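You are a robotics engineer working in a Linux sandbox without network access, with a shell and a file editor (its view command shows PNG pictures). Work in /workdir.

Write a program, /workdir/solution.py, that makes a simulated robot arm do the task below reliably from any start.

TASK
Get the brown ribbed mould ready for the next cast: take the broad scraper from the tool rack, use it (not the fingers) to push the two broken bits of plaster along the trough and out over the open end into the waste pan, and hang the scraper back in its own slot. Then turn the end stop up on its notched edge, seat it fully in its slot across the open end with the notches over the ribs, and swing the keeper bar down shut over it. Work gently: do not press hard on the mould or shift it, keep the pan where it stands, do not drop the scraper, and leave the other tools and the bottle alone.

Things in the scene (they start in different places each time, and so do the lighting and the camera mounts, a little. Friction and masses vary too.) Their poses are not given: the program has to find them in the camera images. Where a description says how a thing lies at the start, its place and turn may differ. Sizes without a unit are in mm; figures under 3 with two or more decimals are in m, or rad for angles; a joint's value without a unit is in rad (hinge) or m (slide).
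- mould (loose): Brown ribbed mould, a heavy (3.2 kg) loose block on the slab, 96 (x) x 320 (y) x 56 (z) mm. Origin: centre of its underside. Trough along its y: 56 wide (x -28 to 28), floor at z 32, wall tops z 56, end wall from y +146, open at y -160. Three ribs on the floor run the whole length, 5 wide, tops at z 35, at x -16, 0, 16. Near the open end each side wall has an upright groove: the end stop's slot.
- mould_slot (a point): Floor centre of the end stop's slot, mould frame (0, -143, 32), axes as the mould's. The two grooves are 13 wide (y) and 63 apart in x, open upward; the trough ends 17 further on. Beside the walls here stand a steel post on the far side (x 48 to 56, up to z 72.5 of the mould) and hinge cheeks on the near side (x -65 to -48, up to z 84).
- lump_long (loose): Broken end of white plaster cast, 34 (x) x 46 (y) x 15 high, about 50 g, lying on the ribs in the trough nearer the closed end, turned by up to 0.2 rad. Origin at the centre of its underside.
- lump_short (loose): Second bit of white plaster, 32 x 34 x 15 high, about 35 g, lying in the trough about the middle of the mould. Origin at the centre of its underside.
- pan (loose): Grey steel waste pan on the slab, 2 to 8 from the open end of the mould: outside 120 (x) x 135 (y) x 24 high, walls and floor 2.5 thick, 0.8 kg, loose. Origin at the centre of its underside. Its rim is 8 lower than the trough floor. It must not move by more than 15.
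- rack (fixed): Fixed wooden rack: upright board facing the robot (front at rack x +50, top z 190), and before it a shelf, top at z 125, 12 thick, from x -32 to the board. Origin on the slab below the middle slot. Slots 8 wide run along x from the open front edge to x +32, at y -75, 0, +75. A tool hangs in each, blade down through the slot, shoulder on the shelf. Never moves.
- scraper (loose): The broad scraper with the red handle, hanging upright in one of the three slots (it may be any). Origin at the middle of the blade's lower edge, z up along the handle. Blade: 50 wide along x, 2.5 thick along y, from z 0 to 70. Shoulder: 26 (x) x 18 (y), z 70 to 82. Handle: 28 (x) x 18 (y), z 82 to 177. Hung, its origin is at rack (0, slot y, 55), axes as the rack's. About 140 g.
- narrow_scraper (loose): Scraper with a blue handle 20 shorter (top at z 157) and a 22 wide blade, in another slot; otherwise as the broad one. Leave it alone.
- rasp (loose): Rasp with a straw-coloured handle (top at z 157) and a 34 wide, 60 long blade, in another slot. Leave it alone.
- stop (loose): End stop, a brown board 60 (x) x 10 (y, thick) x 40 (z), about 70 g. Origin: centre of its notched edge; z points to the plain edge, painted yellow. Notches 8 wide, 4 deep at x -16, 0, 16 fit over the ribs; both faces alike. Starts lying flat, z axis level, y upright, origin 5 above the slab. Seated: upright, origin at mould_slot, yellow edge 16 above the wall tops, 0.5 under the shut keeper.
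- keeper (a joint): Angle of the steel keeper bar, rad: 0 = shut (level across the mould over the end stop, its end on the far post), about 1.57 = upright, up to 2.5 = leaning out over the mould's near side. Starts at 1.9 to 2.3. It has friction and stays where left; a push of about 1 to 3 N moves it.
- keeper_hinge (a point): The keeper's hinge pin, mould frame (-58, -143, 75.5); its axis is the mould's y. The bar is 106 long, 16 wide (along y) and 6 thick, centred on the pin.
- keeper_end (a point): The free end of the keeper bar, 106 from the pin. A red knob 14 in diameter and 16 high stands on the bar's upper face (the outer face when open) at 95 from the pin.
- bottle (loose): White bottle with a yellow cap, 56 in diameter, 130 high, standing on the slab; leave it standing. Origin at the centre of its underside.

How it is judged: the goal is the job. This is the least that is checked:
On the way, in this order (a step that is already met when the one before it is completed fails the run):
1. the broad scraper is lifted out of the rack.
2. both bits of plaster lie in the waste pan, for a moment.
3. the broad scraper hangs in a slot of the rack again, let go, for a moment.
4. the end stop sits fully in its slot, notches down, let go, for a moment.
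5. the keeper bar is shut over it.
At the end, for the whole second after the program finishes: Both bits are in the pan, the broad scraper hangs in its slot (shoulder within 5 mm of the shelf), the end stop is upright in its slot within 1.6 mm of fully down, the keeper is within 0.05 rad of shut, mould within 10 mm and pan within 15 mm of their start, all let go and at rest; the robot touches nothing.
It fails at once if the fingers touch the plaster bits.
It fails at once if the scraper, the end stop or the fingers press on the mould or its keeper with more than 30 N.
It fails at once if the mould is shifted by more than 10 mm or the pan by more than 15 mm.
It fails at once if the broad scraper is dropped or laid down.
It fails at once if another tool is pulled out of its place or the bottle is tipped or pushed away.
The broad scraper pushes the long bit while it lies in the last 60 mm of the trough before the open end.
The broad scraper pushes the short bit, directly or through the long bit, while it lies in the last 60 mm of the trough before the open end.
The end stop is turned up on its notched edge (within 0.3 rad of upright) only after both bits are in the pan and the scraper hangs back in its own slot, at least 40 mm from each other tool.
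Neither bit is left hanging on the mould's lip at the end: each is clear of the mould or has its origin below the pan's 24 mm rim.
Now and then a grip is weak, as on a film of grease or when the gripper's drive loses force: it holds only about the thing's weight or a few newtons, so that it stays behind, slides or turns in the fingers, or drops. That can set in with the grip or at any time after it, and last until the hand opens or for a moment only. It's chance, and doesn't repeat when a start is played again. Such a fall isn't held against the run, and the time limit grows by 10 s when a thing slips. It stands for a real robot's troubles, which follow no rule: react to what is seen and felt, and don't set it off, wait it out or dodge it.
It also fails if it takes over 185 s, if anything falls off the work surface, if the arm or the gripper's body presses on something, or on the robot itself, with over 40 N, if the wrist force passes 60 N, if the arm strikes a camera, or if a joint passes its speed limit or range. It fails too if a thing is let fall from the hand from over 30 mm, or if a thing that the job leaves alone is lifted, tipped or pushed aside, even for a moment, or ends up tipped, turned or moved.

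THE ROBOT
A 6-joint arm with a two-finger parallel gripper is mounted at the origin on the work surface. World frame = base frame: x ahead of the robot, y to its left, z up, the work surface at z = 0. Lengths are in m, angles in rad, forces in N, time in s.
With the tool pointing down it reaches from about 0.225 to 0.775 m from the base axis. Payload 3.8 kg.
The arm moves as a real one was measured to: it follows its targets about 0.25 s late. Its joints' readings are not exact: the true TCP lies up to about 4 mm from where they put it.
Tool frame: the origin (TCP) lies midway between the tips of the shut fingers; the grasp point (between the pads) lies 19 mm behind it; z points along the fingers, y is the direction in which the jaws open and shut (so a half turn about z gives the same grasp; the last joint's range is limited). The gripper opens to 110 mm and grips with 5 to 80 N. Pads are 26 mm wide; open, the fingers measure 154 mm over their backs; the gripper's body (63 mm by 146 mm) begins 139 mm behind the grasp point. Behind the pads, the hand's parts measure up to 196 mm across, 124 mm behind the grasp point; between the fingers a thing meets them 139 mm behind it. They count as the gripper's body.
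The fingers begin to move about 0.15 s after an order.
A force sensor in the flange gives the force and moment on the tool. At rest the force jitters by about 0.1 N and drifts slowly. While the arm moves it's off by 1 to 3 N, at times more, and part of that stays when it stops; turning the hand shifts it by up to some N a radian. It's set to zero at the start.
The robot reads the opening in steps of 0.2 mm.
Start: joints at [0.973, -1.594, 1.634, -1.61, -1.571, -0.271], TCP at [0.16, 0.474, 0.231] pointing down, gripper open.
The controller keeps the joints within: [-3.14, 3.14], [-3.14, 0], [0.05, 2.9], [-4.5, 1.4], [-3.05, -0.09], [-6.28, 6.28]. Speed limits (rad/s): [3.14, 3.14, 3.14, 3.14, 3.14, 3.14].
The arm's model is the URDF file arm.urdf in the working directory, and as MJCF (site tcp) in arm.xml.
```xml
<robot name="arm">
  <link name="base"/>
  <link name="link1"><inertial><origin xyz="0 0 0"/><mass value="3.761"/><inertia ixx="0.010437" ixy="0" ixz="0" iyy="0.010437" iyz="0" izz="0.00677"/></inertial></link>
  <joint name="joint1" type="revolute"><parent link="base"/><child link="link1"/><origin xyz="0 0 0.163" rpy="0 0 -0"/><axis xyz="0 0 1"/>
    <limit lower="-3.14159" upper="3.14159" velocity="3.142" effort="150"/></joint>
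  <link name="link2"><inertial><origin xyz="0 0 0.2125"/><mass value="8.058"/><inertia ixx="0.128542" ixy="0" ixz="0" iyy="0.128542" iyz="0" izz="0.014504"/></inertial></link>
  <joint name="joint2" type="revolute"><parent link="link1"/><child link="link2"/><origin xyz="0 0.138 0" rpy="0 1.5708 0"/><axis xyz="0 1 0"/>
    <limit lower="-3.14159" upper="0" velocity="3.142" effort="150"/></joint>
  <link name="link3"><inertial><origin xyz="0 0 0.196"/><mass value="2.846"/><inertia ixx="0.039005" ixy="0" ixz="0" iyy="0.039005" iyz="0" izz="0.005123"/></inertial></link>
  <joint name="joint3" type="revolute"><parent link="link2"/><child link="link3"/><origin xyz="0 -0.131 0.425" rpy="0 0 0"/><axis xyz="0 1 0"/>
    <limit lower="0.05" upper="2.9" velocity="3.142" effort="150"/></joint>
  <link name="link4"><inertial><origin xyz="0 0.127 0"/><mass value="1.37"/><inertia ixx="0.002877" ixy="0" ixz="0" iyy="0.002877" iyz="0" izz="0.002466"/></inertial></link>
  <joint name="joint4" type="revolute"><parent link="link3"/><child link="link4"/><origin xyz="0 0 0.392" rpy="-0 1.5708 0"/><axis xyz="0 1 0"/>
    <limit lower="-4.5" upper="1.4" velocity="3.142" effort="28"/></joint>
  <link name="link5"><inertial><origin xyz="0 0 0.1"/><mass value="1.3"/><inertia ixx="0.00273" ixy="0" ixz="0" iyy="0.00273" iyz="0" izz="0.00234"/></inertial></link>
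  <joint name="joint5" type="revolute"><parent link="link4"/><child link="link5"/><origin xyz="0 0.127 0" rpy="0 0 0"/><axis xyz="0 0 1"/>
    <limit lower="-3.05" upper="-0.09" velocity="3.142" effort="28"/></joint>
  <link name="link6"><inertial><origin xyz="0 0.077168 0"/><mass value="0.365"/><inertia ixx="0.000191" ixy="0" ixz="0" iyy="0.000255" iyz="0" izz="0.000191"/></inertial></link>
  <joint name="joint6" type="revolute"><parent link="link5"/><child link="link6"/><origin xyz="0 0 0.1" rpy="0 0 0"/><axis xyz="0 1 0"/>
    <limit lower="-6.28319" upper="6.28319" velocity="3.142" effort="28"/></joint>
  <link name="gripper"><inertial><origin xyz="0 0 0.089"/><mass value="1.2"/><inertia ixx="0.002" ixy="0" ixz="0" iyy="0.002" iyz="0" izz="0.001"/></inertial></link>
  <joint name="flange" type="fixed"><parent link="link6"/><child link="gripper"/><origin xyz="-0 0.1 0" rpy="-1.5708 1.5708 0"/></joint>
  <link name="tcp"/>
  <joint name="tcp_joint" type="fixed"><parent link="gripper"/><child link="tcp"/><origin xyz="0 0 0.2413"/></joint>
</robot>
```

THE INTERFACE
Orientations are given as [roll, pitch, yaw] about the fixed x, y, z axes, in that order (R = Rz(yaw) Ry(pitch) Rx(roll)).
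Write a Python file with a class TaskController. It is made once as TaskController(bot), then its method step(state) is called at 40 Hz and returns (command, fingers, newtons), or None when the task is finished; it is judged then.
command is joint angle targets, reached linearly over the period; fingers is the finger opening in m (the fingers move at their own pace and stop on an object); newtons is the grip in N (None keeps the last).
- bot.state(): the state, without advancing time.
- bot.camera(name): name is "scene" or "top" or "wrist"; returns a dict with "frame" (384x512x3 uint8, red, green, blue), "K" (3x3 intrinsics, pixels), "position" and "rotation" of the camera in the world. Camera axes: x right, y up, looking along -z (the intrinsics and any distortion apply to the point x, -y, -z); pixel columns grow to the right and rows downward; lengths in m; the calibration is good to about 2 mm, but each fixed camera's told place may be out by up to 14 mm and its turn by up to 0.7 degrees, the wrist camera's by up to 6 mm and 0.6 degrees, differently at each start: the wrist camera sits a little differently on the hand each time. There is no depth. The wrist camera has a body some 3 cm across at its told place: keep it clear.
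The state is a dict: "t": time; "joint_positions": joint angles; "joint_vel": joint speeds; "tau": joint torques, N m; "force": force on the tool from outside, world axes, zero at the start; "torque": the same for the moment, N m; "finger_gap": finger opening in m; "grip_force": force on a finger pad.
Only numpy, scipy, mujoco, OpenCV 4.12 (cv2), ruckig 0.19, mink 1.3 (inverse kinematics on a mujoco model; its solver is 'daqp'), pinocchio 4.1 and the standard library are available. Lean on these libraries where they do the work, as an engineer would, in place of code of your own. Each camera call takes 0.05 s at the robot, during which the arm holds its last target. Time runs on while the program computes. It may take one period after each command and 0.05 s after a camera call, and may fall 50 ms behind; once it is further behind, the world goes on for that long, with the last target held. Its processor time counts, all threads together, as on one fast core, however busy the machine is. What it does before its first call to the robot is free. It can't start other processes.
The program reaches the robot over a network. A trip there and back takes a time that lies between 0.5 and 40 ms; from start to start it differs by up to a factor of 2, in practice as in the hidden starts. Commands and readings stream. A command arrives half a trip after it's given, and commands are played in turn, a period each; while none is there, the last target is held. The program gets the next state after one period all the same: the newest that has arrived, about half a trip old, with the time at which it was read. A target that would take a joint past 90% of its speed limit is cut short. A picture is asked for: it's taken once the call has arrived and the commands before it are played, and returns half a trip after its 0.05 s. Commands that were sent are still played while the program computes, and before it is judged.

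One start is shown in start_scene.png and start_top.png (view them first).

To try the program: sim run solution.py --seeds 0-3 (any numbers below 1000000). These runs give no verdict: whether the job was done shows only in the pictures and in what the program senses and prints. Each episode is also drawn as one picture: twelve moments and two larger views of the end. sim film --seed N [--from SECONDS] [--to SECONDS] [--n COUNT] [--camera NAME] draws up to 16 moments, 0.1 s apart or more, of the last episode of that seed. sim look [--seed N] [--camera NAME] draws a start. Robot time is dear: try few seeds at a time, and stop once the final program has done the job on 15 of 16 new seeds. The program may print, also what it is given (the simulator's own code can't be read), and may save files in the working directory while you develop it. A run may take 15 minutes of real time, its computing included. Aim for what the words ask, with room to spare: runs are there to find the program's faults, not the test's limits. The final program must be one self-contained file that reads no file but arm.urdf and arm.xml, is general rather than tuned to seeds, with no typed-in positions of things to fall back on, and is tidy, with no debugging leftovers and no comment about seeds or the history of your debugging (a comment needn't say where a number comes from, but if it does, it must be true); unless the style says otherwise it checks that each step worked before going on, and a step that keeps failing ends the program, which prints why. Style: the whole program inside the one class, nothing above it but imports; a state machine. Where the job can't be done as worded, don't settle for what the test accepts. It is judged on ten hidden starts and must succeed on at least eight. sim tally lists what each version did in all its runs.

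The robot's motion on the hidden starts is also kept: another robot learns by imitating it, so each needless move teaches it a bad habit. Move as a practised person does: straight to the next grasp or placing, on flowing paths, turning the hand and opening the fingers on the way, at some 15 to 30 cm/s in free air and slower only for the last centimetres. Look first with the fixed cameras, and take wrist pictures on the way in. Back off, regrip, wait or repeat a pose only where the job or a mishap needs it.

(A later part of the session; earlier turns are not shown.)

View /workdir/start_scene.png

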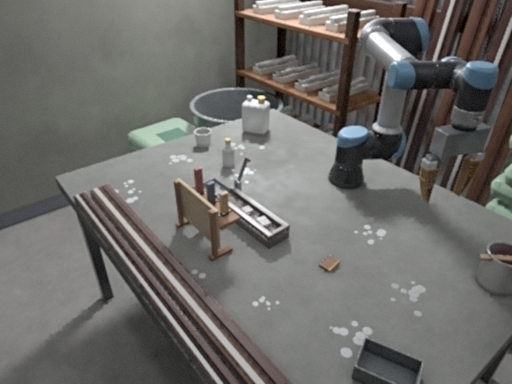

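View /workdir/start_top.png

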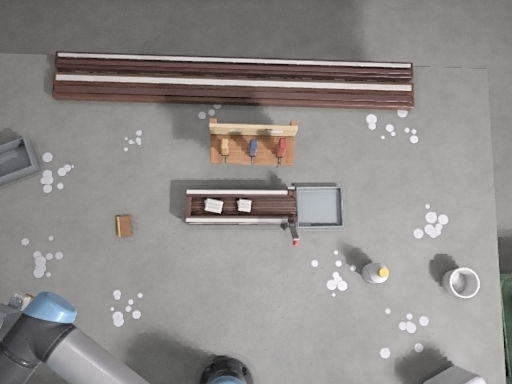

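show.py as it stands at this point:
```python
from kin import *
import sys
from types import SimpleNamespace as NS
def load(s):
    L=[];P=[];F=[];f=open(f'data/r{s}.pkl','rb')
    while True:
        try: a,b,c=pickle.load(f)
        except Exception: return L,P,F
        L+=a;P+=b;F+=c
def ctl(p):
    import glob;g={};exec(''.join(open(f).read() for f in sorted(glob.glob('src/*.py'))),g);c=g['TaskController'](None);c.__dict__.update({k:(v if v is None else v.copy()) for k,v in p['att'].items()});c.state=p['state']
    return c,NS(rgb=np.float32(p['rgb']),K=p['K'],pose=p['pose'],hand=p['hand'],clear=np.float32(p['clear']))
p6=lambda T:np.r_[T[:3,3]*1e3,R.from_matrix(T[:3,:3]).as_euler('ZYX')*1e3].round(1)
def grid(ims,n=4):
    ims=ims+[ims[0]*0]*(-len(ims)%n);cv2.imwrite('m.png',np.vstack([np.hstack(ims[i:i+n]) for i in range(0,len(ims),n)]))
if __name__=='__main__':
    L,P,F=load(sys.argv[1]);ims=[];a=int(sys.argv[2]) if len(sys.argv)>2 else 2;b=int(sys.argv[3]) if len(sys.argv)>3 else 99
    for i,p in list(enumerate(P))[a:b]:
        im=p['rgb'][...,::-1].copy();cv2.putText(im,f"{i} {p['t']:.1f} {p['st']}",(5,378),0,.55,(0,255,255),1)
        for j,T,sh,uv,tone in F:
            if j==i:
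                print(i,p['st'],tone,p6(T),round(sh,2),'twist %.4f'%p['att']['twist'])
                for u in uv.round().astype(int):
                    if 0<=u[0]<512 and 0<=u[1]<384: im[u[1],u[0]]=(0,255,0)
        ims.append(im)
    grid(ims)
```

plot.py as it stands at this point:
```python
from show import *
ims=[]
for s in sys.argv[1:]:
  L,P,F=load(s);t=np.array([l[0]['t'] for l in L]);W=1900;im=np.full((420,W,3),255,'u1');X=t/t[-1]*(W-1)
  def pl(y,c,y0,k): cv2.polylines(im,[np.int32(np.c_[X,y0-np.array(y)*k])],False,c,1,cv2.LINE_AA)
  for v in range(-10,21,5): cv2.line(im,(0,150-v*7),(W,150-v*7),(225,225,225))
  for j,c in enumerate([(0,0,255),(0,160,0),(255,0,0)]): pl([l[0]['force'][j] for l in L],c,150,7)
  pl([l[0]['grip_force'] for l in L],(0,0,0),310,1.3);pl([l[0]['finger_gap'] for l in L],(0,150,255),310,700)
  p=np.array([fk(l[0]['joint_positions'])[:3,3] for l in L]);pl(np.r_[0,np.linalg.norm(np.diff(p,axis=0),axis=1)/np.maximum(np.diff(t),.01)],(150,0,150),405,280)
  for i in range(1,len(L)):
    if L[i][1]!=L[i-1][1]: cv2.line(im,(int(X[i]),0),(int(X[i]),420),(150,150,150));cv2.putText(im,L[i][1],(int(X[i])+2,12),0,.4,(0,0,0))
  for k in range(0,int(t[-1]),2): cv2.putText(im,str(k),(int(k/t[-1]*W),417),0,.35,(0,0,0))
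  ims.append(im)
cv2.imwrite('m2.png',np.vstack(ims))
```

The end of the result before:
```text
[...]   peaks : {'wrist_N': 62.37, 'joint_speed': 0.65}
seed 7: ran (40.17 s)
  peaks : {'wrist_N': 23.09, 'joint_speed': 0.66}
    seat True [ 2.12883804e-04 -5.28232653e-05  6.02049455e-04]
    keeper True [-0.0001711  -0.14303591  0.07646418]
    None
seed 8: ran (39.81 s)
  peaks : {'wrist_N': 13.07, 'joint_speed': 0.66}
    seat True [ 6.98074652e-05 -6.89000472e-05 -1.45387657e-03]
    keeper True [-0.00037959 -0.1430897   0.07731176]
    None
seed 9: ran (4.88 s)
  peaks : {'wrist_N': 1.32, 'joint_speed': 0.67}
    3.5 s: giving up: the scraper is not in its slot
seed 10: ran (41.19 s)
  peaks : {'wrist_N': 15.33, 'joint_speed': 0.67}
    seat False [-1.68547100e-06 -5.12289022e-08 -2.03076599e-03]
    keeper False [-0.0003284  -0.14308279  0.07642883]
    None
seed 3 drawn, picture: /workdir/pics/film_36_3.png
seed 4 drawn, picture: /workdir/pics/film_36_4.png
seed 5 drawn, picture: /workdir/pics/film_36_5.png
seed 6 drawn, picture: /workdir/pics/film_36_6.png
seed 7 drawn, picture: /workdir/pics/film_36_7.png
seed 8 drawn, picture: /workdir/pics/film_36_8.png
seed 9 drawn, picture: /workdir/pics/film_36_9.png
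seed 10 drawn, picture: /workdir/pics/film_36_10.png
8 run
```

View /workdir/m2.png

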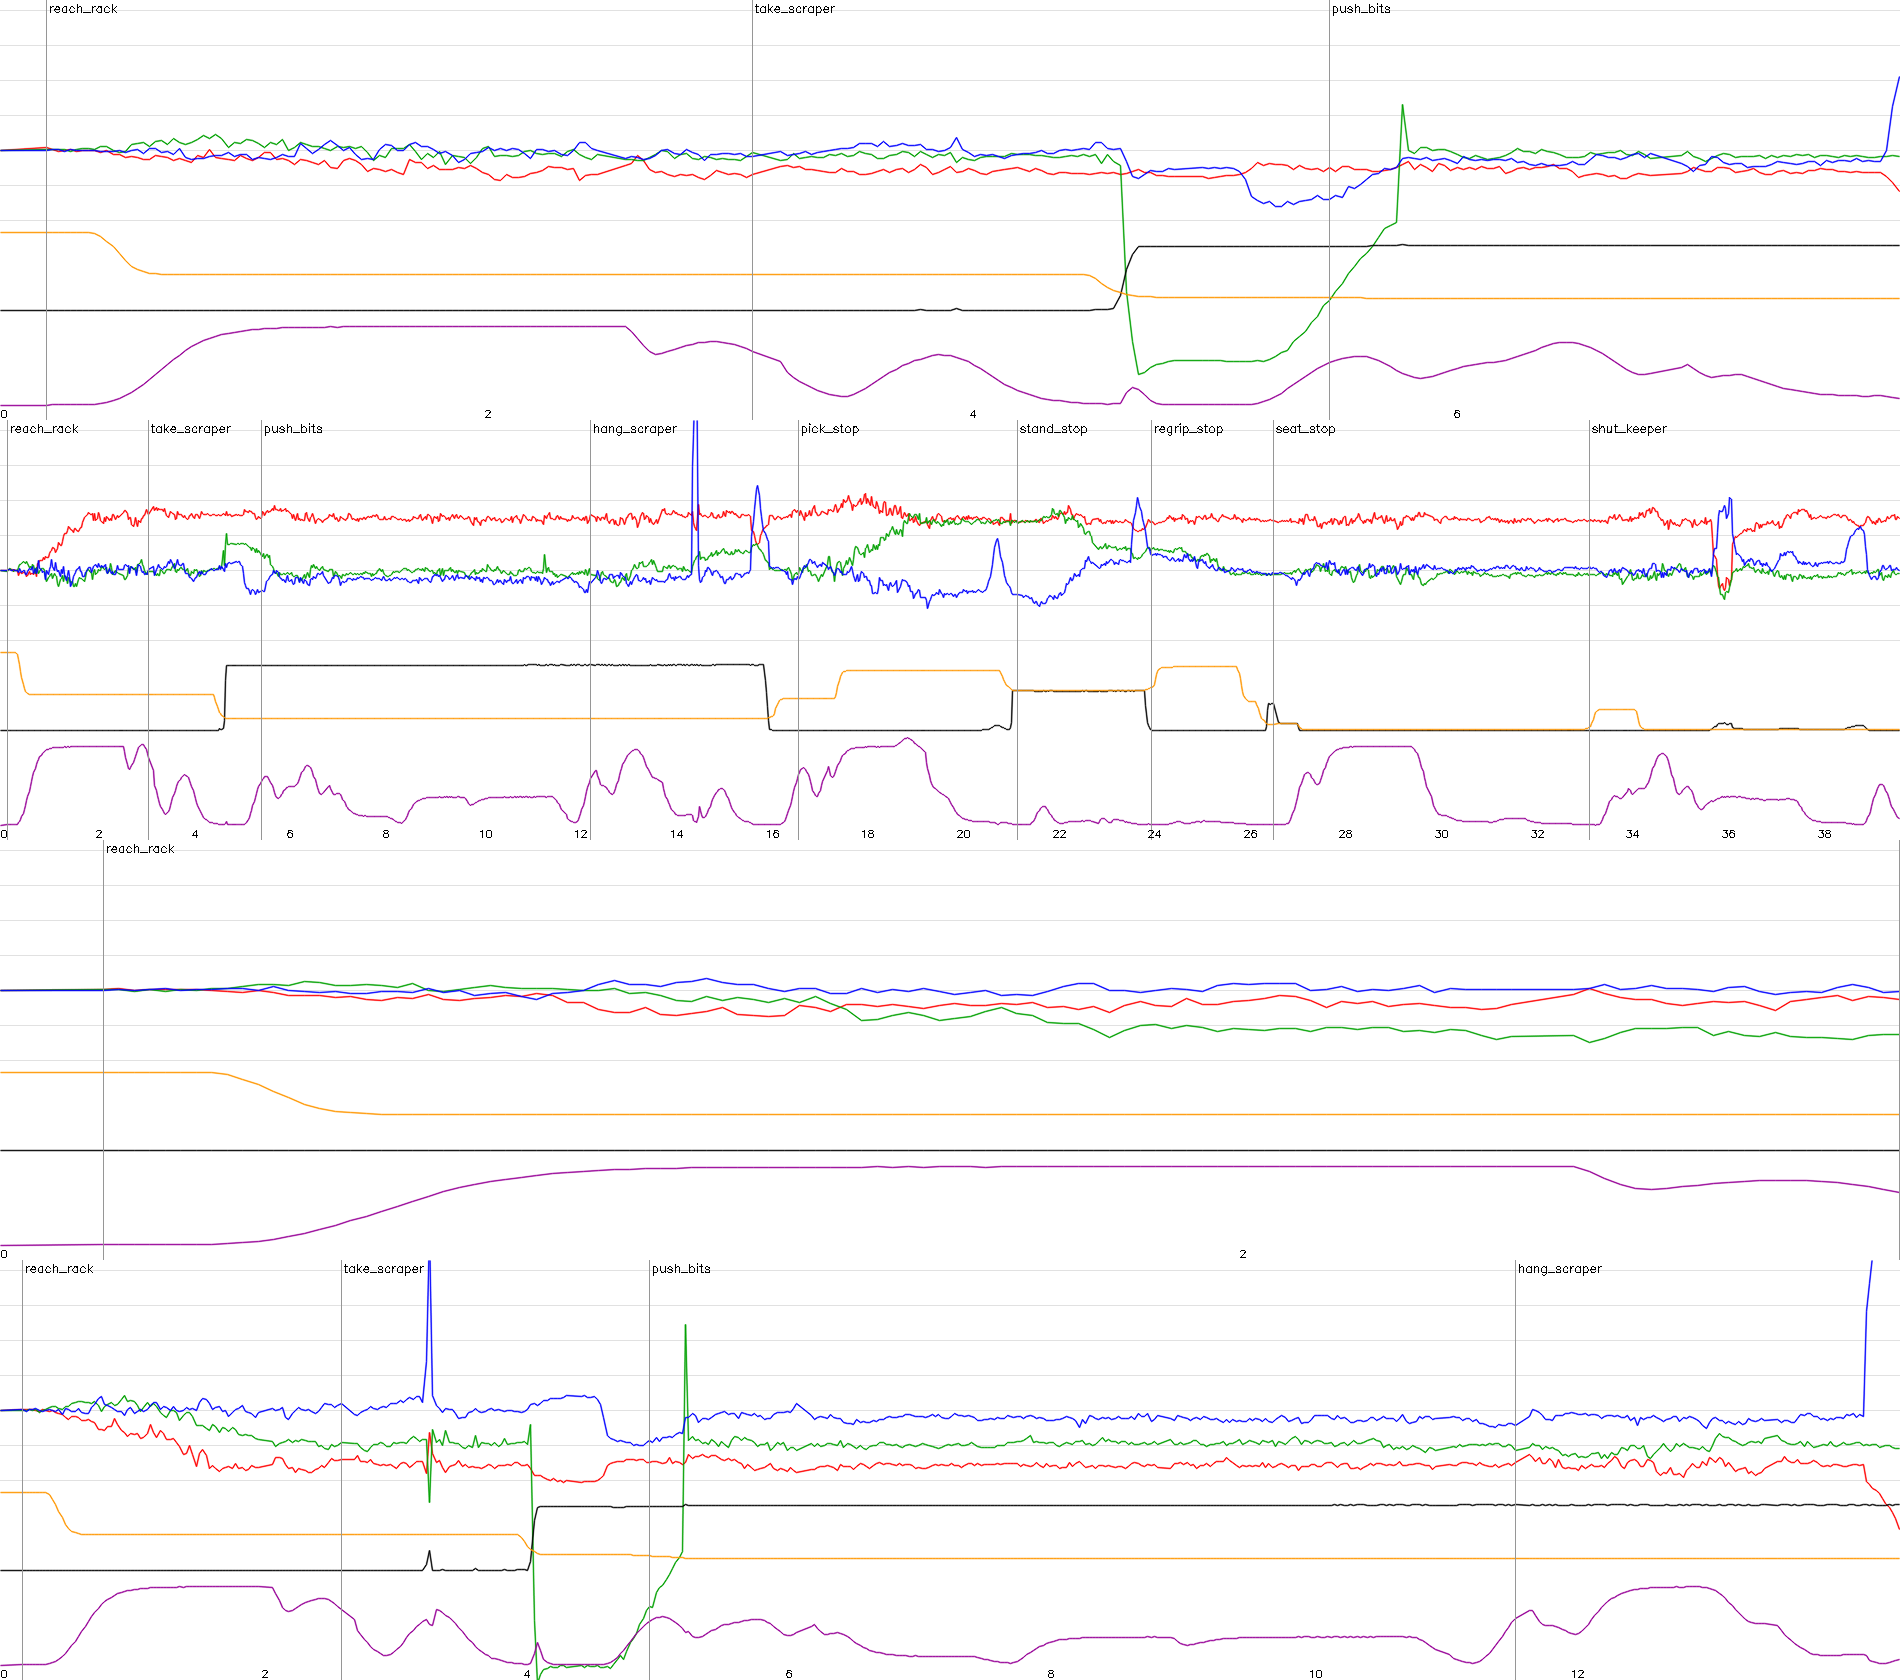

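```bash
cd /workdir; cat > t6.py <<'E'
from show import *
ims=[]
for s in range(2,11):
    L,P,F=load(s);p=P[3];z=2.5;im=cv2.resize(p['rgb'][140:290,130:390,::-1],None,fx=z,fy=z,interpolation=cv2.INTER_CUBIC)
    for j,T,sh,uv,tone in F:
        if j==3 and tone!='white':
            print(s,tone,p6(T if tone=='red' else T@p['att']['berth']),round(sh,2),p6(p['att']['rack']@p['att']['berth'])[:4])
            for u in (((uv-[130,140])+.5)*z-.5).round().astype(int): cv2.circle(im,tuple(map(int,u)),1,(0,255,0),-1)
    print('   twist',[round(float(q['att']['twist']),4) for q in P[4:9]], 'mould',[p6(T)[:3] for j,T,sh,uv,tone in F if tone=='white' and j>1])
    ims.append(im)
grid(ims,3)
E
python t6.py; python plot.py 7 8 10
```

View /workdir/m.png

View /workdir/m2.png

```text
2 warm [ 648.7 -127.1   54.3    5.     0.     0. ] 0.74 [ 648.8 -127.4   54.5    2.7]
2 red [ 649.6 -129.4   54.3    5.     0.     0. ] 0.29 [ 648.8 -127.4   54.5    2.7]
   twist [0.0159, 0.0159, 0.022, 0.0231, 0.0354] mould [array([543.4, -34.4,  -0.5]), array([541.1, -35.4,  -0.7]), array([543.7, -33.8,  -0.7]), array([541.9, -33.9,  -0.1]), array([538.7, -33.2,  -0.2]), array([539.6, -33.6,  -0.2])]
3 warm [705.2  79.5  54.6   9.6   0.    0. ] 0.6 [707.3  79.7  54.5   4.7]
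3 red [703.1  75.7  54.6   9.6   0.    0. ] 0.53 [707.3  79.7  54.5   4.7]
   twist [0.0102, 0.0102] mould [array([544.6, -55.2,  -0.5]), array([543.4, -55.3,  -0.4]), array([541.7, -53.9,  -0.6])]
4 warm [668.2 -29.9  54.9  10.9   0.    0. ] 0.71 [671.8 -28.9  55.9 -36.5]
4 red [668.5 -34.6  54.9  10.9   0.    0. ] 0.29 [671.8 -28.9  55.9 -36.5]
   twist [0.0093, 0.0093, 0.0096, 0.0143, 0.0163] mould [array([563.8, -31.7,   0.9]), array([562.3, -33.4,  -0.1]), array([562.4, -32.4,   0.2]), array([561.5, -32.1,   0.2]), array([561.2, -32. ,   0.1]), array([560.7, -35. ,   0.3])]
5 warm [633.5   7.3  55.3  18.6   0.    0. ] 0.24 [638.7  -1.1  55.    6.7]
5 red [634.1   7.2  55.3  18.6   0.    0. ] 0.14 [638.7  -1.1  55.    6.7]
   twist [] mould [array([539.9,  -3.6,  -0. ]), array([538.5,  -6.7,   0.3])]
6 warm [605.1 157.6  54.5  10.7   0.    0. ] 0.59 [607.3 157.5  54.9   9.9]
6 red [605.8 157.5  54.5  10.7   0.    0. ] 0.41 [607.3 157.5  54.9   9.9]
   twist [0.0111, 0.0111, 0.0136, 0.0162, 0.0165] mould [array([508.4,   9.5,  -0.1]), array([507.2,   7.6,  -0.5]), array([505.2,   9. ,  -0.6]), array([504.4,   9.3,   0.3]), array([504.4,   9.3,  -0.2])]
7 warm [672.4  24.8  54.6   0.9   0.    0. ] 0.76 [673.2  25.2  56.3 -16.2]
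7 red [671.6  23.2  54.6   0.9   0.    0. ] 0.41 [673.2  25.2  56.3 -16.2]
   twist [0.0076, 0.0076, 0.0079, 0.0146, 0.016] mould [array([562.5, -12.2,   1.3]), array([561.4, -13.8,  -0.4]), array([561.3, -12.9,   0.5]), array([560.1, -12.4,  -0.2]), array([559.9, -12.3,   0.1]), array([559.9, -12.1,   0.4])]
8 warm [667.7   9.2  54.7  -6.1   0.    0. ] 0.66 [669.    8.2  55.5 -28.5]
8 red [666.9   8.   54.7  -6.1   0.    0. ] 0.42 [669.    8.2  55.5 -28.5]
   twist [0.0127, 0.0127, 0.0098, 0.0134, 0.0166] mould [array([509.8,  20.7,   0.5]), array([508.2,  19.3,  -0.3]), array([507.6,  21.9,   0. ]), array([507.4,  21.6,  -0. ]), array([506.9,  21.5,   0.1]), array([507.2,  21.5,   0. ])]
9 warm [ 702.7 -120.    54.7    6.3    0.     0. ] 0.76 [ 701.5 -122.6   55.3   -0.3]
9 red [ 703.  -122.1   54.7    6.3    0.     0. ] 0.24 [ 701.5 -122.6   55.3   -0.3]
   twist [] mould [array([578.6, -44.6,   0.3]), array([576.6, -45.7,  -0.3])]
10 warm [649.2 -62.7  55.2  11.8   0.    0. ] 0.66 [648.8 -63.   55.8  -2.4]
10 red [650.4 -65.2  55.2  11.8   0.    0. ] 0.35 [648.8 -63.   55.8  -2.4]
   twist [0.0107, 0.0107, 0.0122, 0.0132, 0.0159] mould [array([572.4, -17.5,   0.8]), array([570.8, -19.1,   0.2]), array([571.6, -18.3,   0.8]), array([571. , -18.2,   0.2]), array([570.3, -18.5,   0.9]), array([570.6, -18.2,   0.8])]
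```

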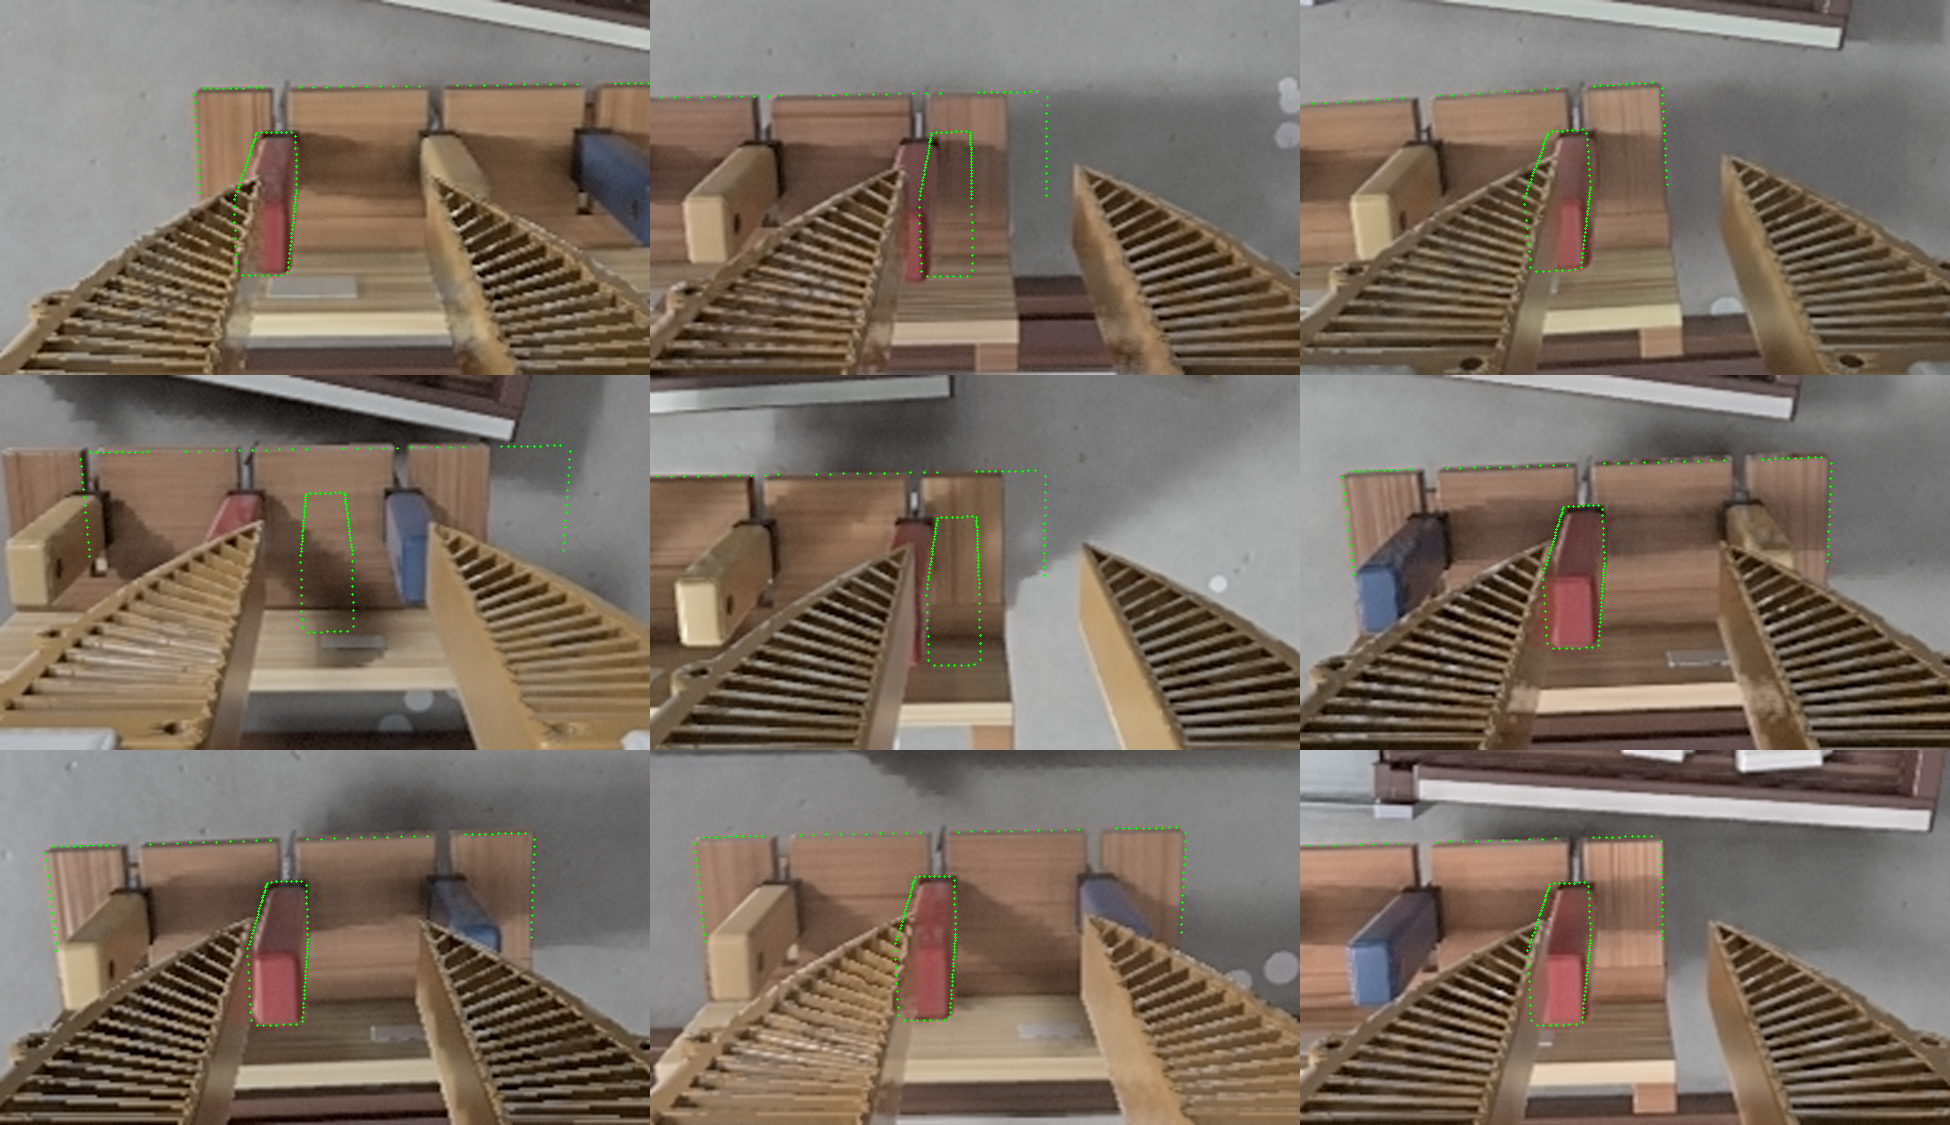

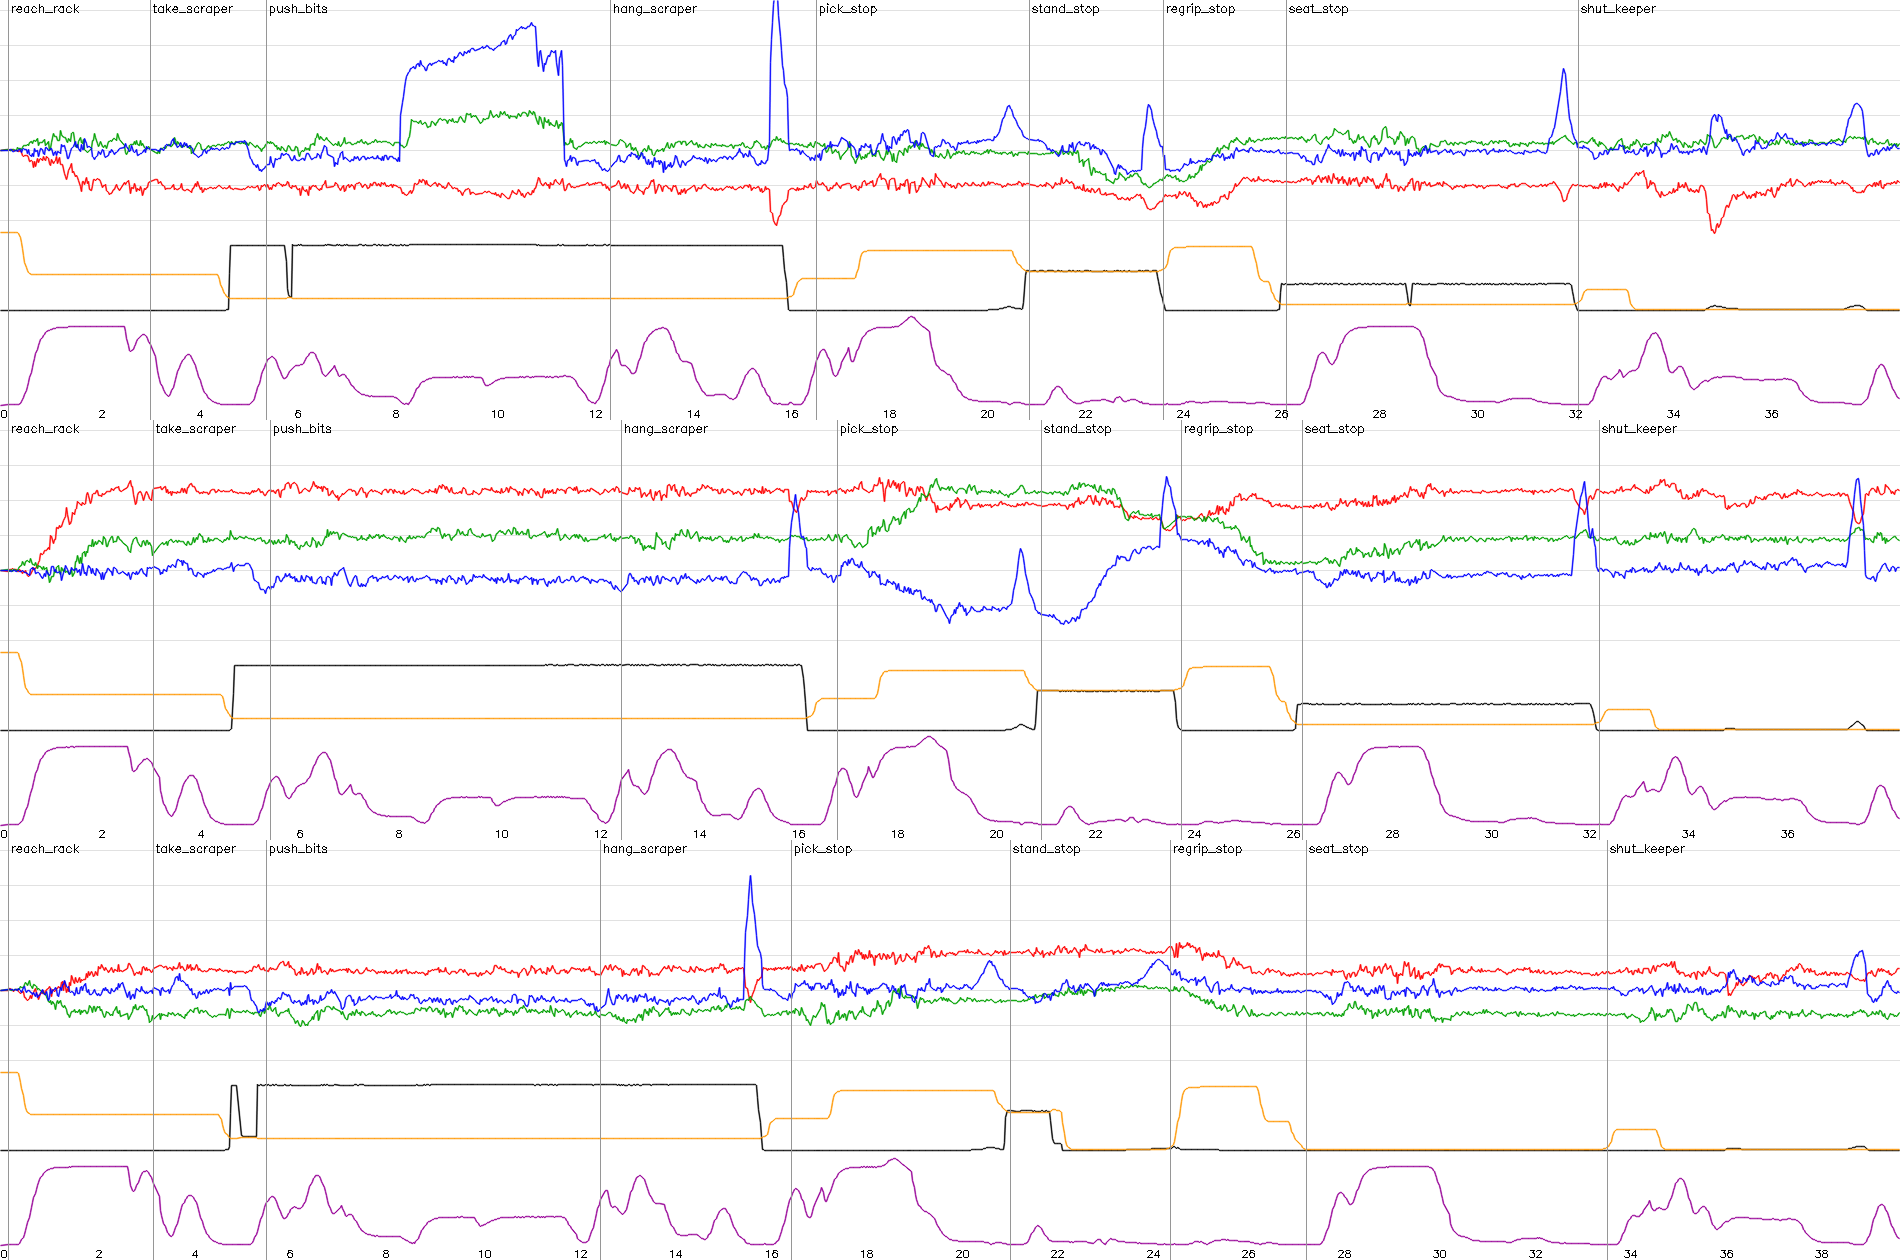

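```bash
cd /workdir; cat > t7.py <<'E'
from show import *
ims=[]
for s,ii in((7,(4,5,6,9,15,16)),(10,(4,5,9,12,13,14)),(8,(4,5,9,15,16,17)),(4,(4,5,9,14,15,16))):
    L,P,F=load(s)
    for i in ii:
        p=P[i];z=2.6;im=cv2.resize(p['rgb'][150:305,205:325,::-1],None,fx=z,fy=z,interpolation=cv2.INTER_CUBIC);cv2.putText(im,f'{s}:{i}',(3,15),0,.5,(0,255,255))
        for j,T,sh,uv,tone in F:
          if j==i:
            for u in (((uv-[205,150])+.5)*z-.5).round().astype(int): cv2.circle(im,tuple(map(int,u)),1,(0,255,0),-1)
        ims.append(im)
    g=np.array([(l[0]['t'],l[0]['grip_force'],l[0]['finger_gap']*1e3,l[3]) for l in L])
    for k in range(1,len(g)):
        if g[k,3]==0 and g[k-1,1]>17 and g[k,1]<g[k-1,1]-3 and g[k-2,1]-g[k-1,1]<3: print(s,g[k,0],g[k-1:k+22,1].round(1),g[k-1:k+22:4,2].round(1))
grid(ims,6)
E
python t7.py
```

View /workdir/m.png

```text
7 5.8417 [50.  37.3 16.4 11.6 10.3  9.9 50.  50.  50.  50.  50.  50.  50.  50.  50.  50.  50.  50.  50.  50.  50.  50.  50. ] [15.8 17.5 15.8 15.8 15.8 15.8]
7 28.725 [20.  10.8  5.   3.8  3.4 20.5 20.  20.  20.  20.  20.  20.  20.  20.  20.  20.  20.  20.  20.  20.  20.  20.  20. ] [7.8 9.5 7.4 7.4 7.4 7.4]
10 5.0667 [50.  11.1 10.7 10.5 10.5 10.5 10.4 10.4 10.4 10.4 10.4 10.4 10.4 10.4 50.  50.  50.  50.  50.  50.  50.  50.  50. ] [15.8 17.5 17.5 17.5 15.8 15.8]
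10 22.0167 [30.  22.3  9.1  6.2  5.3  5.   5.1  4.9  4.9  4.8  4.6  0.   0.   0.   0.   0.   0.   0.   0.   0.   0.   0.   0. ] [54.2 57.8 55.9 23.4  3.   0.4]
4 26.75 [20.   5.8  5.5  5.3  5.3  5.3  5.3  5.3  5.3  5.3  5.3  5.2  5.2  5.2  5.2  5.2  5.2  5.3  1.6  0.   0.   0.   0. ] [8.  9.3 9.3 9.3 8.7 2.1]
```

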